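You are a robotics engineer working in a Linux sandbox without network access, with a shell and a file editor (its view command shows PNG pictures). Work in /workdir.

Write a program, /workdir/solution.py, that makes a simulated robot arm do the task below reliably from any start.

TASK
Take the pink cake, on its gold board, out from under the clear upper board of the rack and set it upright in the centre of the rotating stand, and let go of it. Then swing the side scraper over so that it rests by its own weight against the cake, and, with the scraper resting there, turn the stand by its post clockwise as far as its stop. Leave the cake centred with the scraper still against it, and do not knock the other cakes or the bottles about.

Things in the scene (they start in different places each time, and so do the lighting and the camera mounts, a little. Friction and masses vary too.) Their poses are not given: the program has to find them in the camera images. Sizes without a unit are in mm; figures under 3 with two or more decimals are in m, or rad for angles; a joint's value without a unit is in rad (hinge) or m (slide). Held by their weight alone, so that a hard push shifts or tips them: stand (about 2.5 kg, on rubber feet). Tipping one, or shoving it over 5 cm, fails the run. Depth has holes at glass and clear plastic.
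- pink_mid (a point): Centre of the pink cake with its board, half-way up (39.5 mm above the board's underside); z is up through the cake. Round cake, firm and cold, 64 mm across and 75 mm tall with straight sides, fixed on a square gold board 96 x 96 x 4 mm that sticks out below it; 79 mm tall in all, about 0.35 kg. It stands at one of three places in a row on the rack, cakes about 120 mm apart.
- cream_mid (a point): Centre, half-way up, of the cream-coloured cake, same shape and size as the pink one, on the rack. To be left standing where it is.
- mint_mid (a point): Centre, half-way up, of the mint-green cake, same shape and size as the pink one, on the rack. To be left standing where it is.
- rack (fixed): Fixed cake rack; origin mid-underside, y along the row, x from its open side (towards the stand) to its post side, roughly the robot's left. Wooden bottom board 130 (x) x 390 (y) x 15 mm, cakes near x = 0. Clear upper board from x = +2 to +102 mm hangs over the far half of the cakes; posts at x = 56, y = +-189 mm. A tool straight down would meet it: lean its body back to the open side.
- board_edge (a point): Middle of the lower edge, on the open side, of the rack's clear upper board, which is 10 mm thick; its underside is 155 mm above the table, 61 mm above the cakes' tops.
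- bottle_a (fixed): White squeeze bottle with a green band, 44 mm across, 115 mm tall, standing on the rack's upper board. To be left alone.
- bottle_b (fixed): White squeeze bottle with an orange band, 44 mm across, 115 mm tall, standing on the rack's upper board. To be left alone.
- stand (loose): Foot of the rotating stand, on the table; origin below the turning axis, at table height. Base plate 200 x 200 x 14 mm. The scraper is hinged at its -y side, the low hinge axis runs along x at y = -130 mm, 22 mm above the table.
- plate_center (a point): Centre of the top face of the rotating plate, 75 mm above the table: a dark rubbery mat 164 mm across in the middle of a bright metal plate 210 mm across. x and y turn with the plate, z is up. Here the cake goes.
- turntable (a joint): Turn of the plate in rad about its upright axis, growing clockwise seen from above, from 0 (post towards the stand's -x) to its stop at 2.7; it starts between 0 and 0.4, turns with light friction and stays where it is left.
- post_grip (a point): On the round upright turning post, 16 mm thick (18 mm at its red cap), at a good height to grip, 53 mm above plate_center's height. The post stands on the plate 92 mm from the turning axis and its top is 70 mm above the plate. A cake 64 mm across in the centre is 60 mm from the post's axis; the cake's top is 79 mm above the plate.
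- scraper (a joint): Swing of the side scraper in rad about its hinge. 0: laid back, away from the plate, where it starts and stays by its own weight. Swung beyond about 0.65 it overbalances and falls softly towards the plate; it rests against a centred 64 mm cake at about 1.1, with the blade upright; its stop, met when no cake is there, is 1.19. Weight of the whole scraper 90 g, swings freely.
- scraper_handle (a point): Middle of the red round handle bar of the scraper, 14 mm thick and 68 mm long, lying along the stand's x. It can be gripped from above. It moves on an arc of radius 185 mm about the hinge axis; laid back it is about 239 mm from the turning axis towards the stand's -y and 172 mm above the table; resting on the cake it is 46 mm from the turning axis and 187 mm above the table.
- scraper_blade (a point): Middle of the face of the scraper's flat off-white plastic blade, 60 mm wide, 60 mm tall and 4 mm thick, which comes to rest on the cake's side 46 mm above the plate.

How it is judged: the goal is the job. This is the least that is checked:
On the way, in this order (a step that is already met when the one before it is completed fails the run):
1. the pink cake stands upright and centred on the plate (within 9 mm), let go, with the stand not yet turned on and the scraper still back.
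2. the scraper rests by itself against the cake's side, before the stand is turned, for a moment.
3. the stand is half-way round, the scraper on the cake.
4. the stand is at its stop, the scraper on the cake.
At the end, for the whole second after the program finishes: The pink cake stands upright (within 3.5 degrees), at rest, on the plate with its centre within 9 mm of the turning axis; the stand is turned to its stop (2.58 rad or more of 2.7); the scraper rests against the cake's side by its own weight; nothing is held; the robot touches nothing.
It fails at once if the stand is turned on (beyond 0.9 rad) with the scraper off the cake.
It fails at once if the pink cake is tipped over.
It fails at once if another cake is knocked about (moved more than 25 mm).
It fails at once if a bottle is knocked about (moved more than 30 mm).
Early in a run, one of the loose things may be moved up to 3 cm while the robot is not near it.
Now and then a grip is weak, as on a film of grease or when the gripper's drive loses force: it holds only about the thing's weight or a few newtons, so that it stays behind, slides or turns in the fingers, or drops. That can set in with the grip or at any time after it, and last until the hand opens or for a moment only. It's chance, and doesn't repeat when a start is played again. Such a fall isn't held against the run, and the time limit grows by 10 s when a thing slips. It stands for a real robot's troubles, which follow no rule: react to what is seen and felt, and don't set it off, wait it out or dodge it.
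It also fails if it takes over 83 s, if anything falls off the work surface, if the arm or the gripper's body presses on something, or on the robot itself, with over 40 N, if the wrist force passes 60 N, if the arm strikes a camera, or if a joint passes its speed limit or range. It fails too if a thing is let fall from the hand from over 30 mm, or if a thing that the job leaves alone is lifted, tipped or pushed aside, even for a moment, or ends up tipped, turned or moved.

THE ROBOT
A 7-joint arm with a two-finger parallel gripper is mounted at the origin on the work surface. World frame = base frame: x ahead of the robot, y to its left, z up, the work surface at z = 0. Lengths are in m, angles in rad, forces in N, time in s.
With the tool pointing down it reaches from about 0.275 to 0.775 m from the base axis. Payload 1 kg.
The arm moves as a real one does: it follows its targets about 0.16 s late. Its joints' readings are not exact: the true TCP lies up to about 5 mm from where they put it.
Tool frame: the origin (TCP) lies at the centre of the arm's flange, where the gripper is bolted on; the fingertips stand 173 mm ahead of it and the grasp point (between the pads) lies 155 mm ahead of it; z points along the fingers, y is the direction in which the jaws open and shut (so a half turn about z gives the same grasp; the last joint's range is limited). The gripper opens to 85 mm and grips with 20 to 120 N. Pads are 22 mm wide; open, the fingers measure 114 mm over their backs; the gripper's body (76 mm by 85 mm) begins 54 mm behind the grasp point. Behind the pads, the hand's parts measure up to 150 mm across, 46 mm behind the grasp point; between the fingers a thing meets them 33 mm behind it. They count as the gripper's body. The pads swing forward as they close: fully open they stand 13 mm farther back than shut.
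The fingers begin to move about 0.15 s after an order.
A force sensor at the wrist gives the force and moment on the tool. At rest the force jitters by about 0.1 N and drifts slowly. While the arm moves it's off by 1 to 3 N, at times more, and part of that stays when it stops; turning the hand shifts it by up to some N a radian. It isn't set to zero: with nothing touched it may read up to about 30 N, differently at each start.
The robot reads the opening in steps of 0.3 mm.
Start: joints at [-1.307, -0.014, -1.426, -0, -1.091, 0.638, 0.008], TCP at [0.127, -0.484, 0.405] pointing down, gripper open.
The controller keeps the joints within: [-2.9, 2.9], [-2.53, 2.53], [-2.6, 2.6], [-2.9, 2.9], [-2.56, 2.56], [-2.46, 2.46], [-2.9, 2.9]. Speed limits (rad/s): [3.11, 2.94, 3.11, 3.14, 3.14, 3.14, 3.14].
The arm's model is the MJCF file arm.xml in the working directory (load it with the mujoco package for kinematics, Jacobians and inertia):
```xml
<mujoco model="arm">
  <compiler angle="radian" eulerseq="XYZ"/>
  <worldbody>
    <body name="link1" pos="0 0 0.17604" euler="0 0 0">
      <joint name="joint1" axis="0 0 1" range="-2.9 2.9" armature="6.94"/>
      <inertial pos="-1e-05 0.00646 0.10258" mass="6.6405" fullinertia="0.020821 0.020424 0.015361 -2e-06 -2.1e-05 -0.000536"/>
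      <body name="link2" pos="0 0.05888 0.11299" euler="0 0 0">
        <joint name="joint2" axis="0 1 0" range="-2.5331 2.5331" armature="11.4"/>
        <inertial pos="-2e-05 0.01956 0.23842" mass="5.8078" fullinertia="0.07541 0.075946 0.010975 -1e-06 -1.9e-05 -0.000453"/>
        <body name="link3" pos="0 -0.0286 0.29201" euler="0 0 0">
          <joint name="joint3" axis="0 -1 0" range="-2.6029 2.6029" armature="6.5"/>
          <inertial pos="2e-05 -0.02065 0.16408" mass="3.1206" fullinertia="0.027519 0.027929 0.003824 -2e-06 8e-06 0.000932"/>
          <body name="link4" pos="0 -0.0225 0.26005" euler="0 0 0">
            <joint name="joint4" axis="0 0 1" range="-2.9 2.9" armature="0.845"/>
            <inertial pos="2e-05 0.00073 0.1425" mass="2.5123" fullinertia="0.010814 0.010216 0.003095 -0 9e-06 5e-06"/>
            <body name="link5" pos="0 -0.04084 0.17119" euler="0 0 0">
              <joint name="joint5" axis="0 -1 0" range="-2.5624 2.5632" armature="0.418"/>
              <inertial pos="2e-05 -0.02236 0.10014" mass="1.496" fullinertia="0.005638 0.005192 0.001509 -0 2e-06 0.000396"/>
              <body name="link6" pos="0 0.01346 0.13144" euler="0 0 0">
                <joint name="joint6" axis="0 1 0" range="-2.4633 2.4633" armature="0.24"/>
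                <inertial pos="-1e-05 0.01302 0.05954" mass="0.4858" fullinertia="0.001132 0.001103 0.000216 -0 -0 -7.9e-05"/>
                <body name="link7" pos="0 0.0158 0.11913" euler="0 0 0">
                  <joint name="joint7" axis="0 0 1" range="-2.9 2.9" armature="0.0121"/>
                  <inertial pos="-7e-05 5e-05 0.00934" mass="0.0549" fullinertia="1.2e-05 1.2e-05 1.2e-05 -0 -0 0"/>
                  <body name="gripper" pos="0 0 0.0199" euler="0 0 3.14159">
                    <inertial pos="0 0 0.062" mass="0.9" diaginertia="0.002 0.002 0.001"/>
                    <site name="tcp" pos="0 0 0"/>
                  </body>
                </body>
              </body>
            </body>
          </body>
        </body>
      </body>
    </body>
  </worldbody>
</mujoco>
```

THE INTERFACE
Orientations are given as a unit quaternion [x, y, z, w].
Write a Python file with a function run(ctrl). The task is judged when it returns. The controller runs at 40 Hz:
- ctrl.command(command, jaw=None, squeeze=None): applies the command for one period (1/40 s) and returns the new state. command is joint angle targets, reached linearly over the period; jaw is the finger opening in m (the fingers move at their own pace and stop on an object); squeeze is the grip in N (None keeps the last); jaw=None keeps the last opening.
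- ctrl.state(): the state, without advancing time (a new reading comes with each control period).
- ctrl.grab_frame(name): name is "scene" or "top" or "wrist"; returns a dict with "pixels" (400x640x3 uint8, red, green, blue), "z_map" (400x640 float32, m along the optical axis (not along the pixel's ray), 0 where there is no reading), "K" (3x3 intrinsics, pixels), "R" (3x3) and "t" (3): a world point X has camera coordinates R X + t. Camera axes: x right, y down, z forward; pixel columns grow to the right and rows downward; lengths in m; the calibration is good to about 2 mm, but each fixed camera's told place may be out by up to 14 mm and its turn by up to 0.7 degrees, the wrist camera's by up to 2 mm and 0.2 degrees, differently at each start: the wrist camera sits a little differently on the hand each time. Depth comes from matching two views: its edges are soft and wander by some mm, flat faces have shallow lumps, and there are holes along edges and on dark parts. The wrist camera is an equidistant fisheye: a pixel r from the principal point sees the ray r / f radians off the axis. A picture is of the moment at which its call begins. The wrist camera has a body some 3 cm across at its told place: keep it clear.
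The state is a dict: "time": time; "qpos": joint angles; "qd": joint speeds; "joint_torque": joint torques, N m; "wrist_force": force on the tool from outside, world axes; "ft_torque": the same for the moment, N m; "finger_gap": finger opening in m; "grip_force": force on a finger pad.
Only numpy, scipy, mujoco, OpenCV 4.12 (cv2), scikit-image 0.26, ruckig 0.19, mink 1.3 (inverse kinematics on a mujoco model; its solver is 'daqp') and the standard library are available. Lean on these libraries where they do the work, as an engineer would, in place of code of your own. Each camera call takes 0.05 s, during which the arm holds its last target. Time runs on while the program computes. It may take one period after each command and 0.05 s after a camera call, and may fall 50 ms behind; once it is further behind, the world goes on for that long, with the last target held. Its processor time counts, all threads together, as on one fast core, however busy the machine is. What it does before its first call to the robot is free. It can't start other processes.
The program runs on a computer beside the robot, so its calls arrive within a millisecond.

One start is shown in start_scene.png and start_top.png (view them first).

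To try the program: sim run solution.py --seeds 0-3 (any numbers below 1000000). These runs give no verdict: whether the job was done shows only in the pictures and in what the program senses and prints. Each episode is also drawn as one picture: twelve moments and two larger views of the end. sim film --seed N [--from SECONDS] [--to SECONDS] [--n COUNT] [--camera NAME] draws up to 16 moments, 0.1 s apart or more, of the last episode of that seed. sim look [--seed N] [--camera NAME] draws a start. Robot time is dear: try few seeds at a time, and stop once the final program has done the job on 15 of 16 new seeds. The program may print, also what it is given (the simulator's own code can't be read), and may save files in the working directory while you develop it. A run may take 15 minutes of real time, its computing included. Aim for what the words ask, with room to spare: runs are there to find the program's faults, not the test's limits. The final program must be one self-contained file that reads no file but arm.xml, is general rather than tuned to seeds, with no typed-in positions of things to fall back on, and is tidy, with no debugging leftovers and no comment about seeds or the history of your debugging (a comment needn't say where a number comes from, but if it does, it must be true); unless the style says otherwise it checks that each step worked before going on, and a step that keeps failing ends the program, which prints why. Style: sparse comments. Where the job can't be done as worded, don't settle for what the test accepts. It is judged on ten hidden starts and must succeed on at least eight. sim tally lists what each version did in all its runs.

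View /workdir/start_scene.png

View /workdir/start_top.png

```bash
cd /workdir; ls -la; cat arm.xml | head -5; sim --help; sim run --help; sim look --help; sim film --help; nproc; python -V
```

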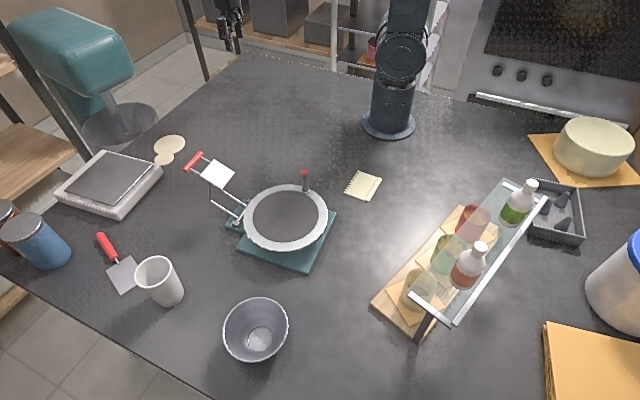

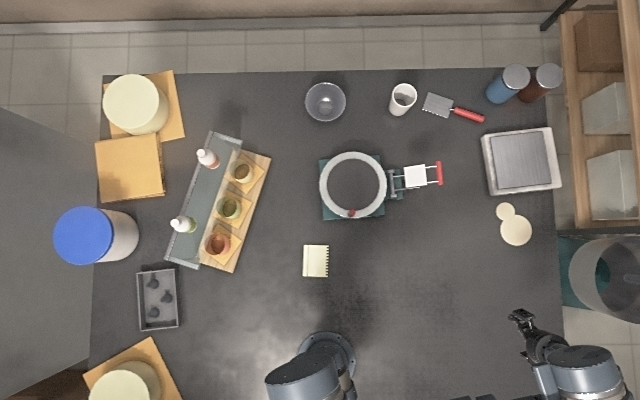

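```text
total 736
drwxr-xr-x  3 agent agent   4096 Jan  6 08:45 .
drwxr-xr-x 23 root  root    4096 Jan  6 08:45 ..
-rw-r--r--  1 agent agent   2417 Jan  1  1970 arm.xml
drwxr-xr-x  2 agent agent   4096 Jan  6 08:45 pics
-rw-r--r--  1 agent agent 384827 Jan  1  1970 start_scene.png
-rw-r--r--  1 agent agent 350318 Jan  1  1970 start_top.png
<mujoco model="arm">
  <compiler angle="radian" eulerseq="XYZ"/>
  <worldbody>
    <body name="link1" pos="0 0 0.17604" euler="0 0 0">
      <joint name="joint1" axis="0 0 1" range="-2.9 2.9" armature="6.94"/>
usage: sim [-h] {run,look,film,tally} ...

positional arguments:
  {run,look,film,tally}

options:
  -h, --help            show this help message and exit
usage: sim run [-h] [--seeds SEEDS] [--film] program

positional arguments:
  program

options:
  -h, --help     show this help message and exit
  --seeds SEEDS
  --film
usage: sim look [-h] [--seed SEED] [--camera CAMERA]

options:
  -h, --help       show this help message and exit
  --seed SEED
  --camera CAMERA
usage: sim film [-h] [--seed SEED] [--from START] [--to STOP] [--n N]
                [--camera CAMERA]

options:
  -h, --help       show this help message and exit
  --seed SEED
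  --from START
  --to STOP
  --n N
  --camera CAMERA
4
Python 3.13.15
```

```bash
cd /workdir; mkdir -p data; cat > grab.py <<'E'
import numpy as np, pickle, time, os
def run(ctrl):
    d={n:ctrl.grab_frame(n) for n in ("scene","top","wrist")}
    d['top2']=ctrl.grab_frame('top')
    d['state']=ctrl.state()
    k=int(abs(d['top']['t'][0]*1e6))%100000
    print(k,d['state'], os.getcwd())
    for n in ("scene","top","wrist"):
        f=d[n]; print(n,f['K'].ravel(), -f['R'].T@f['t'], f['R'].round(3).tolist(), f.keys())
    pickle.dump(d,open(f'data/g{k}.pkl','wb'))
E
sim run grab.py --seeds 0-5; ls data pics
```

```text
seed 0: ran (1.5 s)
  peaks (forces smoothed over 0.04 s; joint_speed as a share of its limit): {'wrist_N': 0.04, 'joint_speed': 0.0}
  printed:
    642 {'time': 0.2, 'qpos': array([-1.30739189e+00, -1.37447561e-02, -1.42677690e+00,  5.72968158e-05,
           -1.09148711e+00,  6.38401659e-01,  7.60510478e-03]), 'qd': array([-9.20735918e-05,  3.79093317e-04,  2.49493539e-04,  7.73351414e-04,
            3.99705542e-04,  6.59127253e-04, -1.18969753e-05]), 'joint_torque': array([ 6.14260671e-05, -3.71677066e+01,  2.89836300e+01, -1.09253641e+00,
            1.96926253e+00,  2.38526261e-02,  7.02425661e-03]), 'wrist_force': array([  3.38651344,   6.60379729, -11.19576508]), 'ft_torque': array([ 0.22829338, -0.01263013,  0.06879464]), 'grip_force': 0.0, 'finger_gap': 0.085492} /workdir
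    scene [352.47563951   0.         320.34607528   0.         352.47563951
     198.75314162   0.           0.           1.        ] [0.96540632 0.21481307 0.77047907] [[-0.423, 0.906, 0.013], [0.712, 0.341, -0.614], [-0.561, -0.25, -0.789]] dict_keys(['pixels', 'z_map', 'K', 'R', 't'])
    top [392.53833974   0.         318.13738009   0.         392.53833974
     198.60469104   0.           0.           1.        ] [ 0.37292369 -0.00262597  1.25584587] [[-0.013, -1.0, 0.001], [-0.991, 0.013, -0.132], [0.132, -0.003, -0.991]] dict_keys(['pixels', 'z_map', 'K', 'R', 't'])
    wrist [313.61729089   0.         312.21430123   0.         313.61729089
     193.03753146   0.           0.           1.        ] [ 0.12150074 -0.55311497  0.3727623 ] [[-0.967, -0.253, -0.001], [-0.245, 0.933, 0.265], [-0.066, 0.256, -0.964]] dict_keys(['pixels', 'z_map', 'K', 'R', 't'])
seed 1: ran (1.5 s)
  peaks (forces smoothed over 0.04 s; joint_speed as a share of its limit): {'wrist_N': 0.04, 'joint_speed': 0.0}
  printed:
    29061 {'time': 0.2, 'qpos': array([-1.30740118e+00, -1.37376087e-02, -1.42677207e+00,  5.68612518e-05,
           -1.09149739e+00,  6.38401139e-01,  7.59890831e-03]), 'qd': array([ 1.13601185e-04, -1.09028068e-04,  3.85414627e-04,  3.52464373e-04,
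            4.87654028e-04,  2.91396261e-04, -1.18948288e-05]), 'joint_torque': array([-5.53269586e-03, -3.71702419e+01,  2.89820428e+01, -1.07554863e+00,
            1.96578191e+00, -4.77221184e-03,  2.03496863e-02]), 'wrist_force': array([ 0.94463227, -6.39729435, -2.93718951]), 'ft_torque': array([ 0.0156778 , -0.0122689 ,  0.02516851]), 'grip_force': 0.0, 'finger_gap': 0.085492} /workdir
    scene [352.47563951   0.         320.34607528   0.         352.47563951
     198.75314162   0.           0.           1.        ] [0.97166067 0.19573608 0.72444281] [[-0.371, 0.928, 0.009], [0.725, 0.296, -0.622], [-0.58, -0.225, -0.783]] dict_keys(['pixels', 'z_map', 'K', 'R', 't'])
    top [392.53833974   0.         318.13738009   0.         392.53833974
     198.60469104   0.           0.           1.        ] [0.34552345 0.01096645 1.27055331] [[-0.02, -1.0, -0.009], [-0.99, 0.021, -0.142], [0.142, 0.006, -0.99]] dict_keys(['pixels', 'z_map', 'K', 'R', 't'])
    wrist [313.61729089   0.         312.21430123   0.         313.61729089
     193.03753146   0.           0.           1.        ] [ 0.12150161 -0.5531148   0.37276028] [[-0.967, -0.253, -0.001], [-0.245, 0.933, 0.265], [-0.066, 0.256, -0.964]] dict_keys(['pixels', 'z_map', 'K', 'R', 't'])
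seed 2: ran (1.5 s)
  peaks (forces smoothed over 0.04 s; joint_speed as a share of its limit): {'wrist_N': 0.04, 'joint_speed': 0.0}
  printed:
    12577 {'time': 0.2, 'qpos': array([-1.30739438e+00, -1.37481794e-02, -1.42677583e+00,  5.15223025e-05,
           -1.09148872e+00,  6.38402568e-01,  7.60084716e-03]), 'qd': array([ 4.52258308e-04,  2.66213346e-04,  3.58982987e-05,  8.06342409e-05,
            6.68500285e-04,  5.32461180e-04, -2.43474725e-05]), 'joint_torque': array([-1.81229893e-02, -3.71477752e+01,  2.89606458e+01, -1.09724833e+00,
            1.96689662e+00,  1.08695284e-02, -1.70554194e-02]), 'wrist_force': array([-0.30631629, -2.45625349, -9.64197648]), 'ft_torque': array([ 0.04416781, -0.14739762,  0.04129662]), 'grip_force': 0.0, 'finger_gap': 0.085492} /workdir
    scene [352.47563951   0.         320.34607528   0.         352.47563951
     198.75314162   0.           0.           1.        ] [0.98215107 0.22741582 0.74831658] [[-0.43, 0.903, -0.009], [0.707, 0.331, -0.625], [-0.562, -0.274, -0.781]] dict_keys(['pixels', 'z_map', 'K', 'R', 't'])
    top [392.53833974   0.         318.13738009   0.         392.53833974
     198.60469104   0.           0.           1.        ] [0.36396599 0.02409591 1.28480071] [[0.013, -1.0, 0.025], [-0.99, -0.017, -0.14], [0.141, -0.023, -0.99]] dict_keys(['pixels', 'z_map', 'K', 'R', 't'])
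    wrist [313.61729089   0.         312.21430123   0.         313.61729089
     193.03753146   0.           0.           1.        ] [ 0.12150134 -0.55311676  0.37275878] [[-0.967, -0.253, -0.001], [-0.245, 0.933, 0.265], [-0.066, 0.256, -0.964]] dict_keys(['pixels', 'z_map', 'K', 'R', 't'])
seed 3: ran (1.5 s)
  peaks (forces smoothed over 0.04 s; joint_speed as a share of its limit): {'wrist_N': 0.04, 'joint_speed': 0.0}
  printed:
    3024 {'time': 0.2, 'qpos': array([-1.30739970e+00, -1.37397057e-02, -1.42677825e+00,  5.13630435e-05,
           -1.09149121e+00,  6.38399484e-01,  7.59709193e-03]), 'qd': array([ 0.00028162,  0.00038375,  0.00030967, -0.00042059,  0.0006715 ,
            0.00082898,  0.00021795]), 'joint_torque': array([-9.16911624e-03, -3.71811948e+01,  2.90073152e+01, -1.10783052e+00,
            1.98106605e+00, -3.10126475e-02, -1.03787213e-02]), 'wrist_force': array([ 3.15568177, -0.04129916,  0.39874891]), 'ft_torque': array([-0.00200225, -0.03299411,  0.03104588]), 'grip_force': 0.0, 'finger_gap': 0.085492} /workdir
    scene [352.47563951   0.         320.34607528   0.         352.47563951
     198.75314162   0.           0.           1.        ] [0.98397797 0.21378183 0.75017059] [[-0.414, 0.91, -0.008], [0.716, 0.32, -0.62], [-0.562, -0.263, -0.784]] dict_keys(['pixels', 'z_map', 'K', 'R', 't'])
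    top [392.53833974   0.         318.13738009   0.         392.53833974
     198.60469104   0.           0.           1.        ] [0.37606483 0.0077957  1.28402337] [[0.024, -1.0, -0.003], [-0.994, -0.023, -0.107], [0.107, 0.006, -0.994]] dict_keys(['pixels', 'z_map', 'K', 'R', 't'])
    wrist [313.61729089   0.         312.21430123   0.         313.61729089
     193.03753146   0.           0.           1.        ] [ 0.12150089 -0.55311586  0.37276093] [[-0.967, -0.253, -0.001], [-0.245, 0.933, 0.265], [-0.066, 0.256, -0.964]] dict_keys(['pixels', 'z_map', 'K', 'R', 't'])
seed 4: ran (1.5 s)
  peaks (forces smoothed over 0.04 s; joint_speed as a share of its limit): {'wrist_N': 0.04, 'joint_speed': 0.0}
  printed:
    13851 {'time': 0.2, 'qpos': array([-1.30740133e+00, -1.37469222e-02, -1.42677382e+00,  5.31345647e-05,
           -1.09149974e+00,  6.38402566e-01,  7.59737090e-03]), 'qd': array([-1.80165884e-04,  6.46344052e-05, -1.94996091e-04, -1.29508060e-04,
            8.82269166e-04,  5.51000303e-04,  3.58957678e-05]), 'joint_torque': array([ 7.40629064e-03, -3.71658837e+01,  2.89975471e+01, -1.09347493e+00,
            1.98066251e+00, -9.54818227e-03,  4.72109202e-02]), 'wrist_force': array([-7.79133027, -0.70026609, -2.44261082]), 'ft_torque': array([-0.03542295,  0.2222039 ,  0.06068265]), 'grip_force': 0.0, 'finger_gap': 0.085492} /workdir
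    scene [352.47563951   0.         320.34607528   0.         352.47563951
     198.75314162   0.           0.           1.        ] [0.98069447 0.23643989 0.75665976] [[-0.394, 0.919, -0.004], [0.703, 0.298, -0.646], [-0.592, -0.257, -0.764]] dict_keys(['pixels', 'z_map', 'K', 'R', 't'])
    top [392.53833974   0.         318.13738009   0.         392.53833974
     198.60469104   0.           0.           1.        ] [ 0.34822009 -0.00329795  1.27044565] [[0.007, -1.0, -0.015], [-0.99, -0.004, -0.144], [0.144, 0.016, -0.989]] dict_keys(['pixels', 'z_map', 'K', 'R', 't'])
    wrist [313.61729089   0.         312.21430123   0.         313.61729089
     193.03753146   0.           0.           1.        ] [ 0.12150208 -0.55311388  0.37276009] [[-0.967, -0.253, -0.001], [-0.245, 0.933, 0.265], [-0.066, 0.256, -0.964]] dict_keys(['pixels', 'z_map', 'K', 'R', 't'])
seed 5: ran (1.5 s)
  peaks (forces smoothed over 0.04 s; joint_speed as a share of its limit): {'wrist_N': 0.04, 'joint_speed': 0.0}
  printed:
    6564 {'time': 0.2, 'qpos': array([-1.30739819e+00, -1.37421791e-02, -1.42677563e+00,  5.19569214e-05,
           -1.09149790e+00,  6.38404007e-01,  7.60272449e-03]), 'qd': array([ 3.27851570e-04,  2.81342001e-04, -3.45301440e-06, -1.54140064e-04,
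            4.18313130e-05,  4.42263506e-04,  1.22220062e-04]), 'joint_torque': array([-1.35552820e-02, -3.71600030e+01,  2.90343714e+01, -1.07489105e+00,
            1.94526616e+00, -5.63916584e-03,  5.98531175e-04]), 'wrist_force': array([ 1.47201012, -7.8219252 , -1.4687894 ]), 'ft_torque': array([-0.52779864, -0.05385955, -0.24929259]), 'grip_force': 0.0, 'finger_gap': 0.085492} /workdir
    scene [352.47563951   0.         320.34607528   0.         352.47563951
     198.75314162   0.           0.           1.        ] [0.97555556 0.20766527 0.75302444] [[-0.441, 0.897, 0.012], [0.701, 0.353, -0.619], [-0.56, -0.264, -0.785]] dict_keys(['pixels', 'z_map', 'K', 'R', 't'])
    top [392.53833974   0.         318.13738009   0.         392.53833974
     198.60469104   0.           0.           1.        ] [0.35963062 0.02019857 1.26046903] [[-0.022, -1.0, 0.017], [-0.991, 0.019, -0.13], [0.13, -0.02, -0.991]] dict_keys(['pixels', 'z_map', 'K', 'R', 't'])
    wrist [313.61729089   0.         312.21430123   0.         313.61729089
     193.03753146   0.           0.           1.        ] [ 0.12150074 -0.55311702  0.37276002] [[-0.967, -0.253, -0.001], [-0.245, 0.933, 0.265], [-0.066, 0.256, -0.964]] dict_keys(['pixels', 'z_map', 'K', 'R', 't'])
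6 run
data:
g12577.pkl
g13851.pkl
g29061.pkl
g3024.pkl
g642.pkl
g6564.pkl

pics:
```

```bash
cd /workdir; i=0; for k in 642 29061 12577 3024 13851 6564; do mv data/g$k.pkl data/s$i.pkl; i=$((i+1)); done
cat > v.py <<'E'
import pickle,numpy as np,cv2
D=[pickle.load(open(f'data/s{i}.pkl','rb')) for i in range(6)]
for n in ('top','scene'):
    im=np.vstack([np.hstack([D[2*r+c][n]['pixels'] for c in range(2)]) for r in range(3)])
    cv2.imwrite(f'pics/{n}.png',im[...,::-1])
def cloud(f):
    v,u=np.mgrid[:400,:640];K=f['K'];z=f['z_map']
    P=np.stack([(u-K[0,2])/K[0,0]*z,(v-K[1,2])/K[1,1]*z,z],-1)
    return (P-f['t'])@f['R']
rows=[]
for n,sl in (('top',np.s_[110:290,150:470]),('scene',np.s_[150:350,170:570])):
    f=D[0][n];P=cloud(f)
    h=cv2.applyColorMap(np.clip(P[...,2]/0.25*255,0,255).astype(np.uint8),cv2.COLORMAP_TURBO);h[f['z_map']==0]=0
    for a in (f['pixels'][...,::-1],h):
        a=a[sl];rows.append(cv2.resize(a,(1200,int(a.shape[0]*1200/a.shape[1])),interpolation=cv2.INTER_CUBIC))
cv2.imwrite('pics/z1.png',np.vstack(rows[:2]));cv2.imwrite('pics/z2.png',np.vstack(rows[2:]))
cv2.imwrite('pics/w.png',D[0]['wrist']['pixels'][...,::-1])
E
python v.py
```

View /workdir/pics/top.png

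View /workdir/pics/scene.png

View /workdir/pics/z1.png

View /workdir/pics/z2.png

View /workdir/pics/w.png

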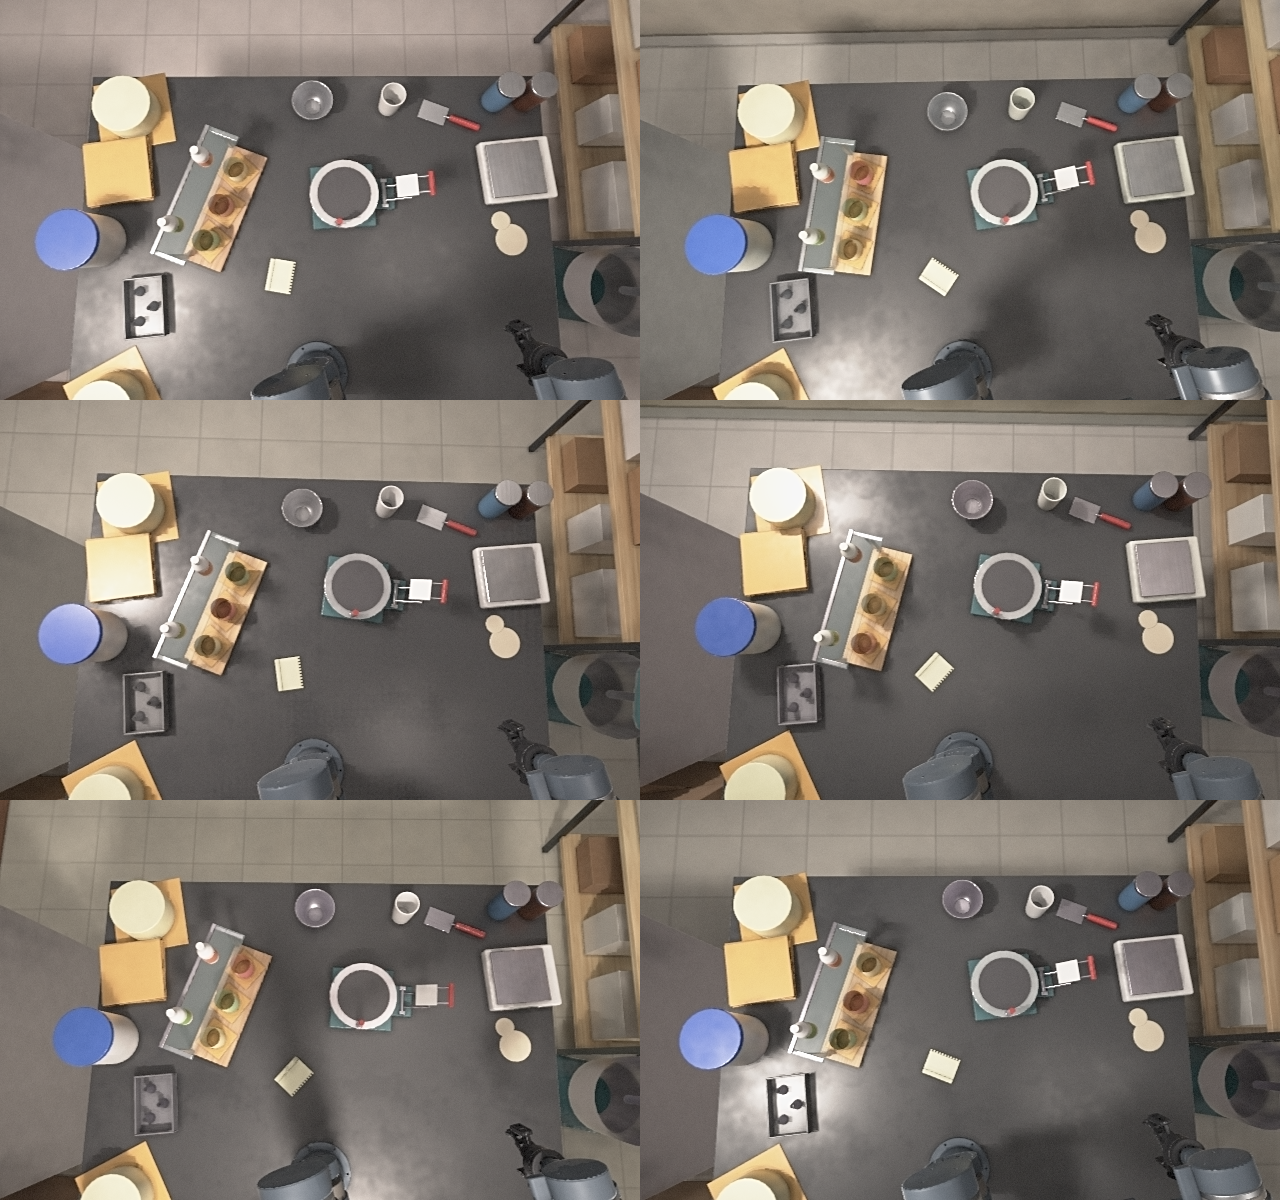

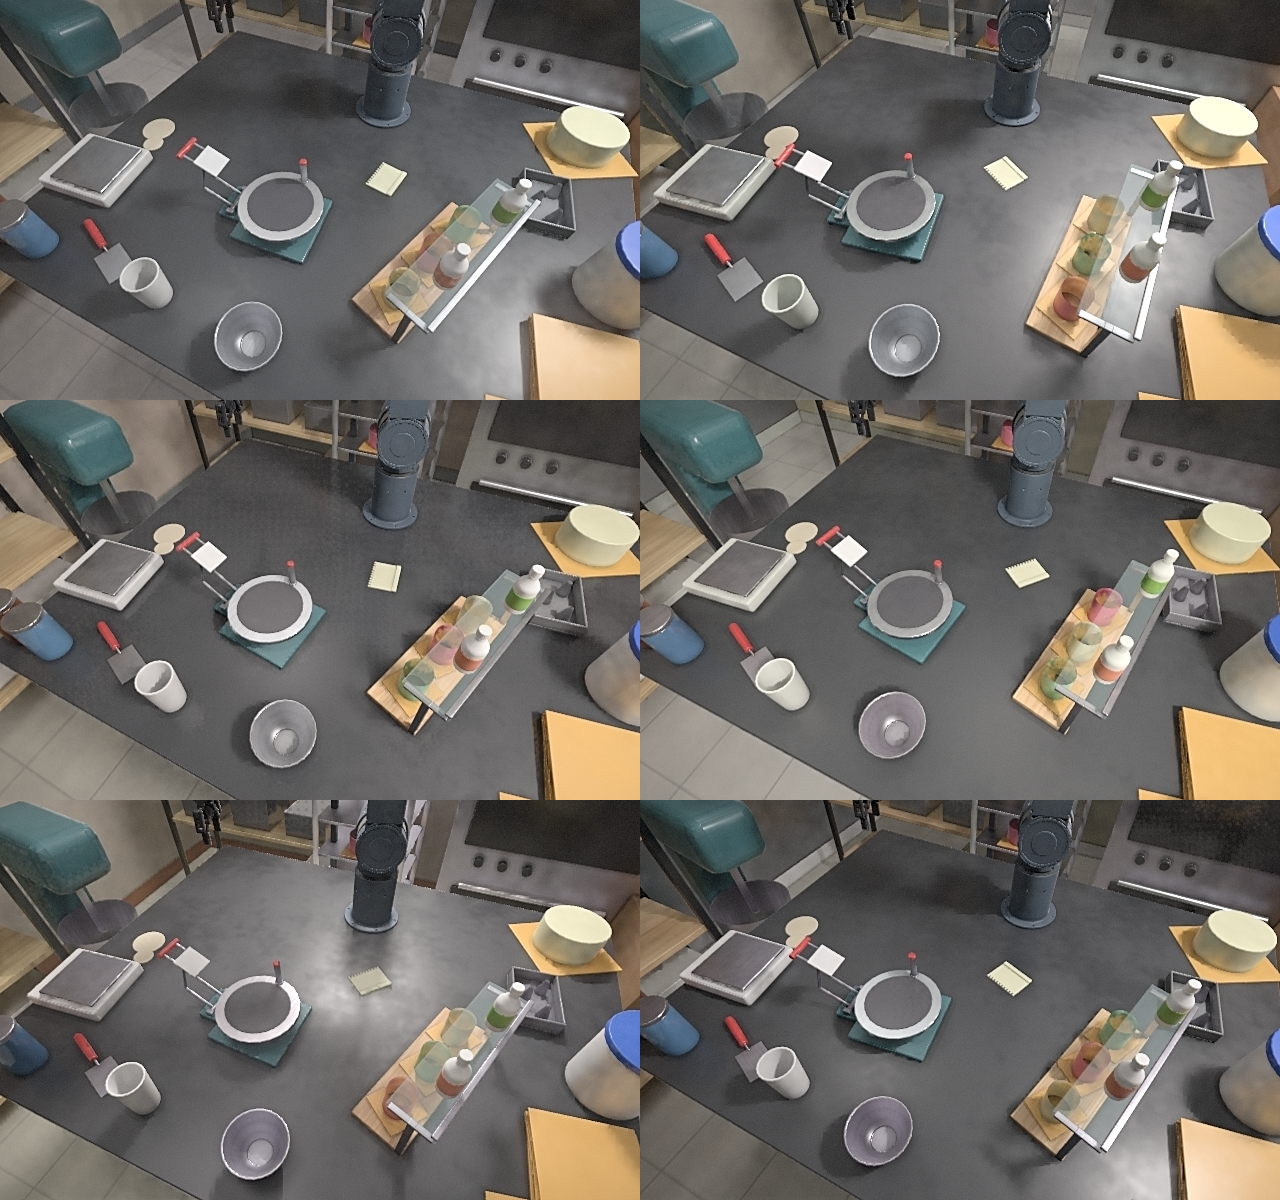

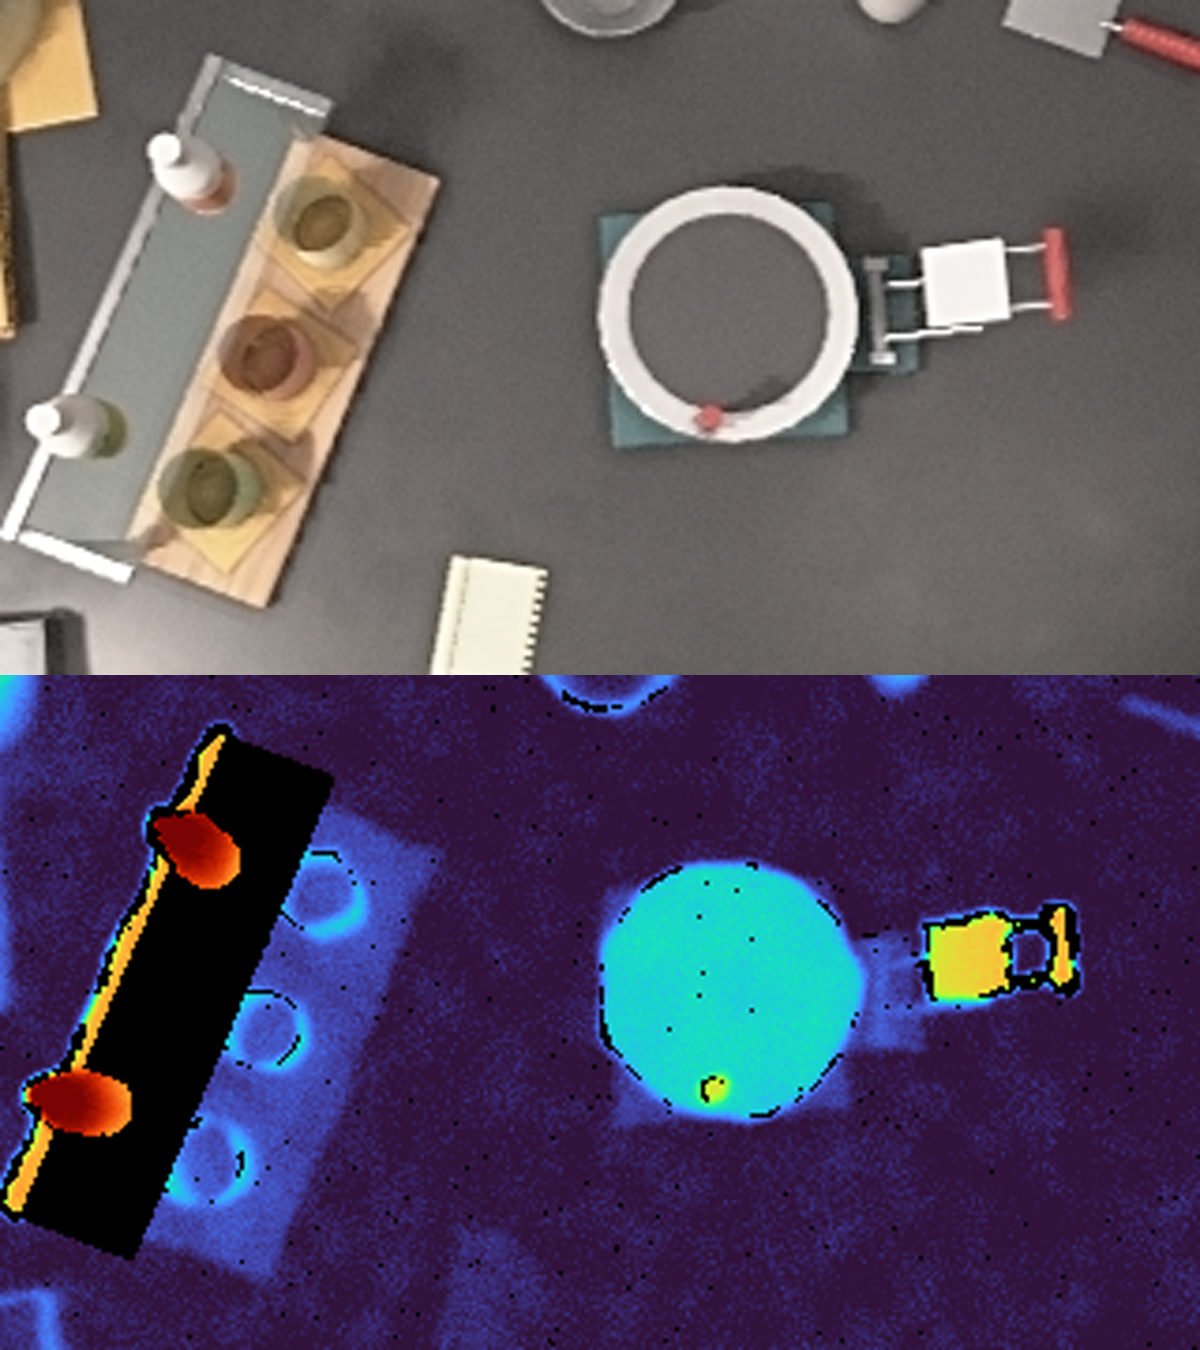

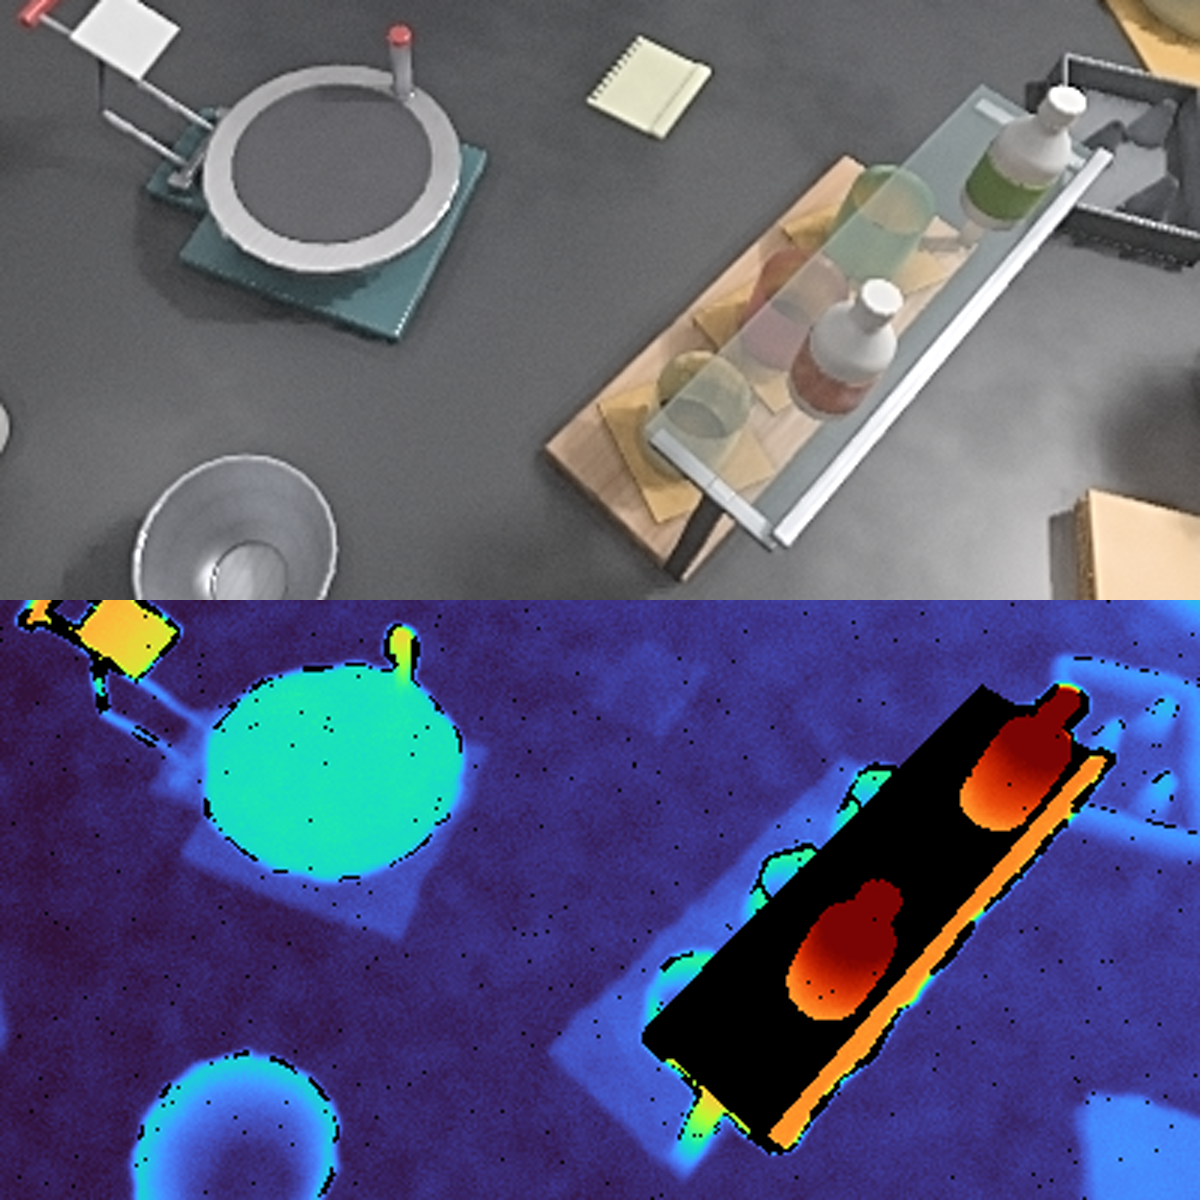

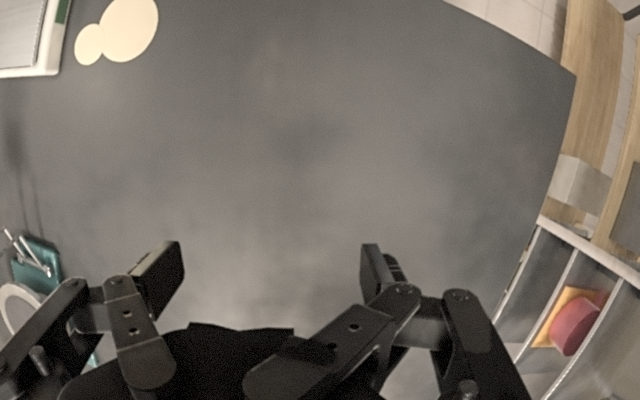

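```bash
cd /workdir; cat > k.py <<'E'
import pickle,numpy as np,cv2,mujoco
np.set_printoptions(precision=4,suppress=True)
m=mujoco.MjModel.from_xml_path('arm.xml');d=mujoco.MjData(m)
for i in range(2):
    D=pickle.load(open(f'data/s{i}.pkl','rb'))
    d.qpos[:]=D['state']['qpos'];mujoco.mj_kinematics(m,d)
    p=d.site_xpos[0];R=d.site_xmat[0].reshape(3,3);print(p,R)
    f=D['wrist'];c=-f['R'].T@f['t'];print(R.T@(c-p));print(R.T@f['R'].T)
    print(d.xpos)
z=f['z_map'];print(z[::25,::50].round(3))
D=pickle.load(open(f'data/s1.pkl','rb'))
a=D['scene']['pixels'][170:360,370:550];b=D['top']['pixels'][120:310,130:310]
cv2.imwrite('pics/z1.png',cv2.resize(np.hstack([a,b])[...,::-1],None,fx=4,fy=4,interpolation=cv2.INTER_CUBIC))
E
python k.py
```

View /workdir/pics/z1.png

```text
[ 0.1265 -0.4836  0.4041] [[ 0.253  -0.9675 -0.0003]
 [-0.9675 -0.253   0.0013]
 [-0.0013 -0.     -1.    ]]
[0.066  0.0224 0.0312]
[[ 0.0004 -0.9647 -0.2633]
 [ 1.      0.0005 -0.0004]
 [ 0.0006 -0.2633  0.9647]]
[[ 0.      0.      0.    ]
 [ 0.      0.      0.176 ]
 [ 0.0568  0.0153  0.289 ]
 [ 0.0282  0.0118  0.581 ]
 [ 0.0733 -0.2421  0.6219]
 [ 0.0779 -0.4159  0.6488]
 [ 0.1113 -0.4879  0.5431]
 [ 0.1265 -0.4836  0.424 ]
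 [ 0.1265 -0.4836  0.4041]]
[ 0.1265 -0.4836  0.4041] [[ 0.253  -0.9675 -0.0003]
 [-0.9675 -0.253   0.0013]
 [-0.0013 -0.     -1.    ]]
[0.066  0.0224 0.0312]
[[ 0.0004 -0.9647 -0.2633]
 [ 1.      0.0005 -0.0004]
 [ 0.0006 -0.2633  0.9647]]
[[ 0.      0.      0.    ]
 [ 0.      0.      0.176 ]
 [ 0.0568  0.0153  0.289 ]
 [ 0.0282  0.0118  0.581 ]
 [ 0.0733 -0.2421  0.6219]
 [ 0.0779 -0.4159  0.6488]
 [ 0.1113 -0.4879  0.5431]
 [ 0.1265 -0.4836  0.424 ]
 [ 0.1265 -0.4836  0.4041]]
[[0.252 0.271 0.313 0.317 0.322 0.324 0.325 0.324 0.324 0.963 0.953 0.929
  0.769]
 [0.262 0.284 0.321 0.327 0.33  0.332 0.333 0.333 0.332 0.33  0.972 0.965
  0.804]
 [0.272 0.303 0.332 0.337 0.34  0.34  0.341 0.342 0.34  0.338 0.335 0.999
  0.836]
 [0.298 0.332 0.342 0.344 0.347 0.349 0.349 0.348 0.347 0.346 0.345 0.342
  0.866]
 [0.341 0.348 0.35  0.353 0.357 0.355 0.358 0.356 0.356 0.356 0.353 0.351
  0.888]
 [0.352 0.356 0.36  0.363 0.363 0.365 0.364 0.364 0.365 0.363 0.363 0.361
  0.922]
 [0.364 0.367 0.369 0.371 0.372 0.371 0.373 0.372 0.373 0.371 0.371 0.37
  0.946]
 [0.376 0.378 0.379 0.38  0.38  0.381 0.381 0.381 0.38  0.379 0.381 0.379
  0.834]
 [0.303 0.388 0.389 0.389 0.388 0.388 0.388 0.388 0.387 0.389 0.388 1.006
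  0.857]
 [0.401 0.399 0.399 0.396 0.396 0.396 0.397 0.397 0.396 0.397 0.397 0.696
  0.636]
 [0.413 0.401 0.41  0.126 0.406 0.404 0.404 0.405 0.407 0.407 0.41  0.771
  0.512]
 [0.345 0.409 0.    0.113 0.417 0.416 0.416 0.416 0.    0.419 0.422 0.795
  0.609]
 [0.363 0.077 0.078 0.11  0.428 0.427 0.426 0.    0.09  0.088 0.    0.685
  0.635]
 [0.476 0.068 0.092 0.    0.    0.    0.438 0.073 0.092 0.075 0.838 0.634
  0.45 ]
 [0.    0.064 0.469 0.056 0.069 0.07  0.065 0.064 0.101 0.073 0.    0.671
  0.478]
 [0.    0.055 0.055 0.    0.059 0.054 0.    0.079 0.471 0.068 0.054 0.929
  0.51 ]]
```

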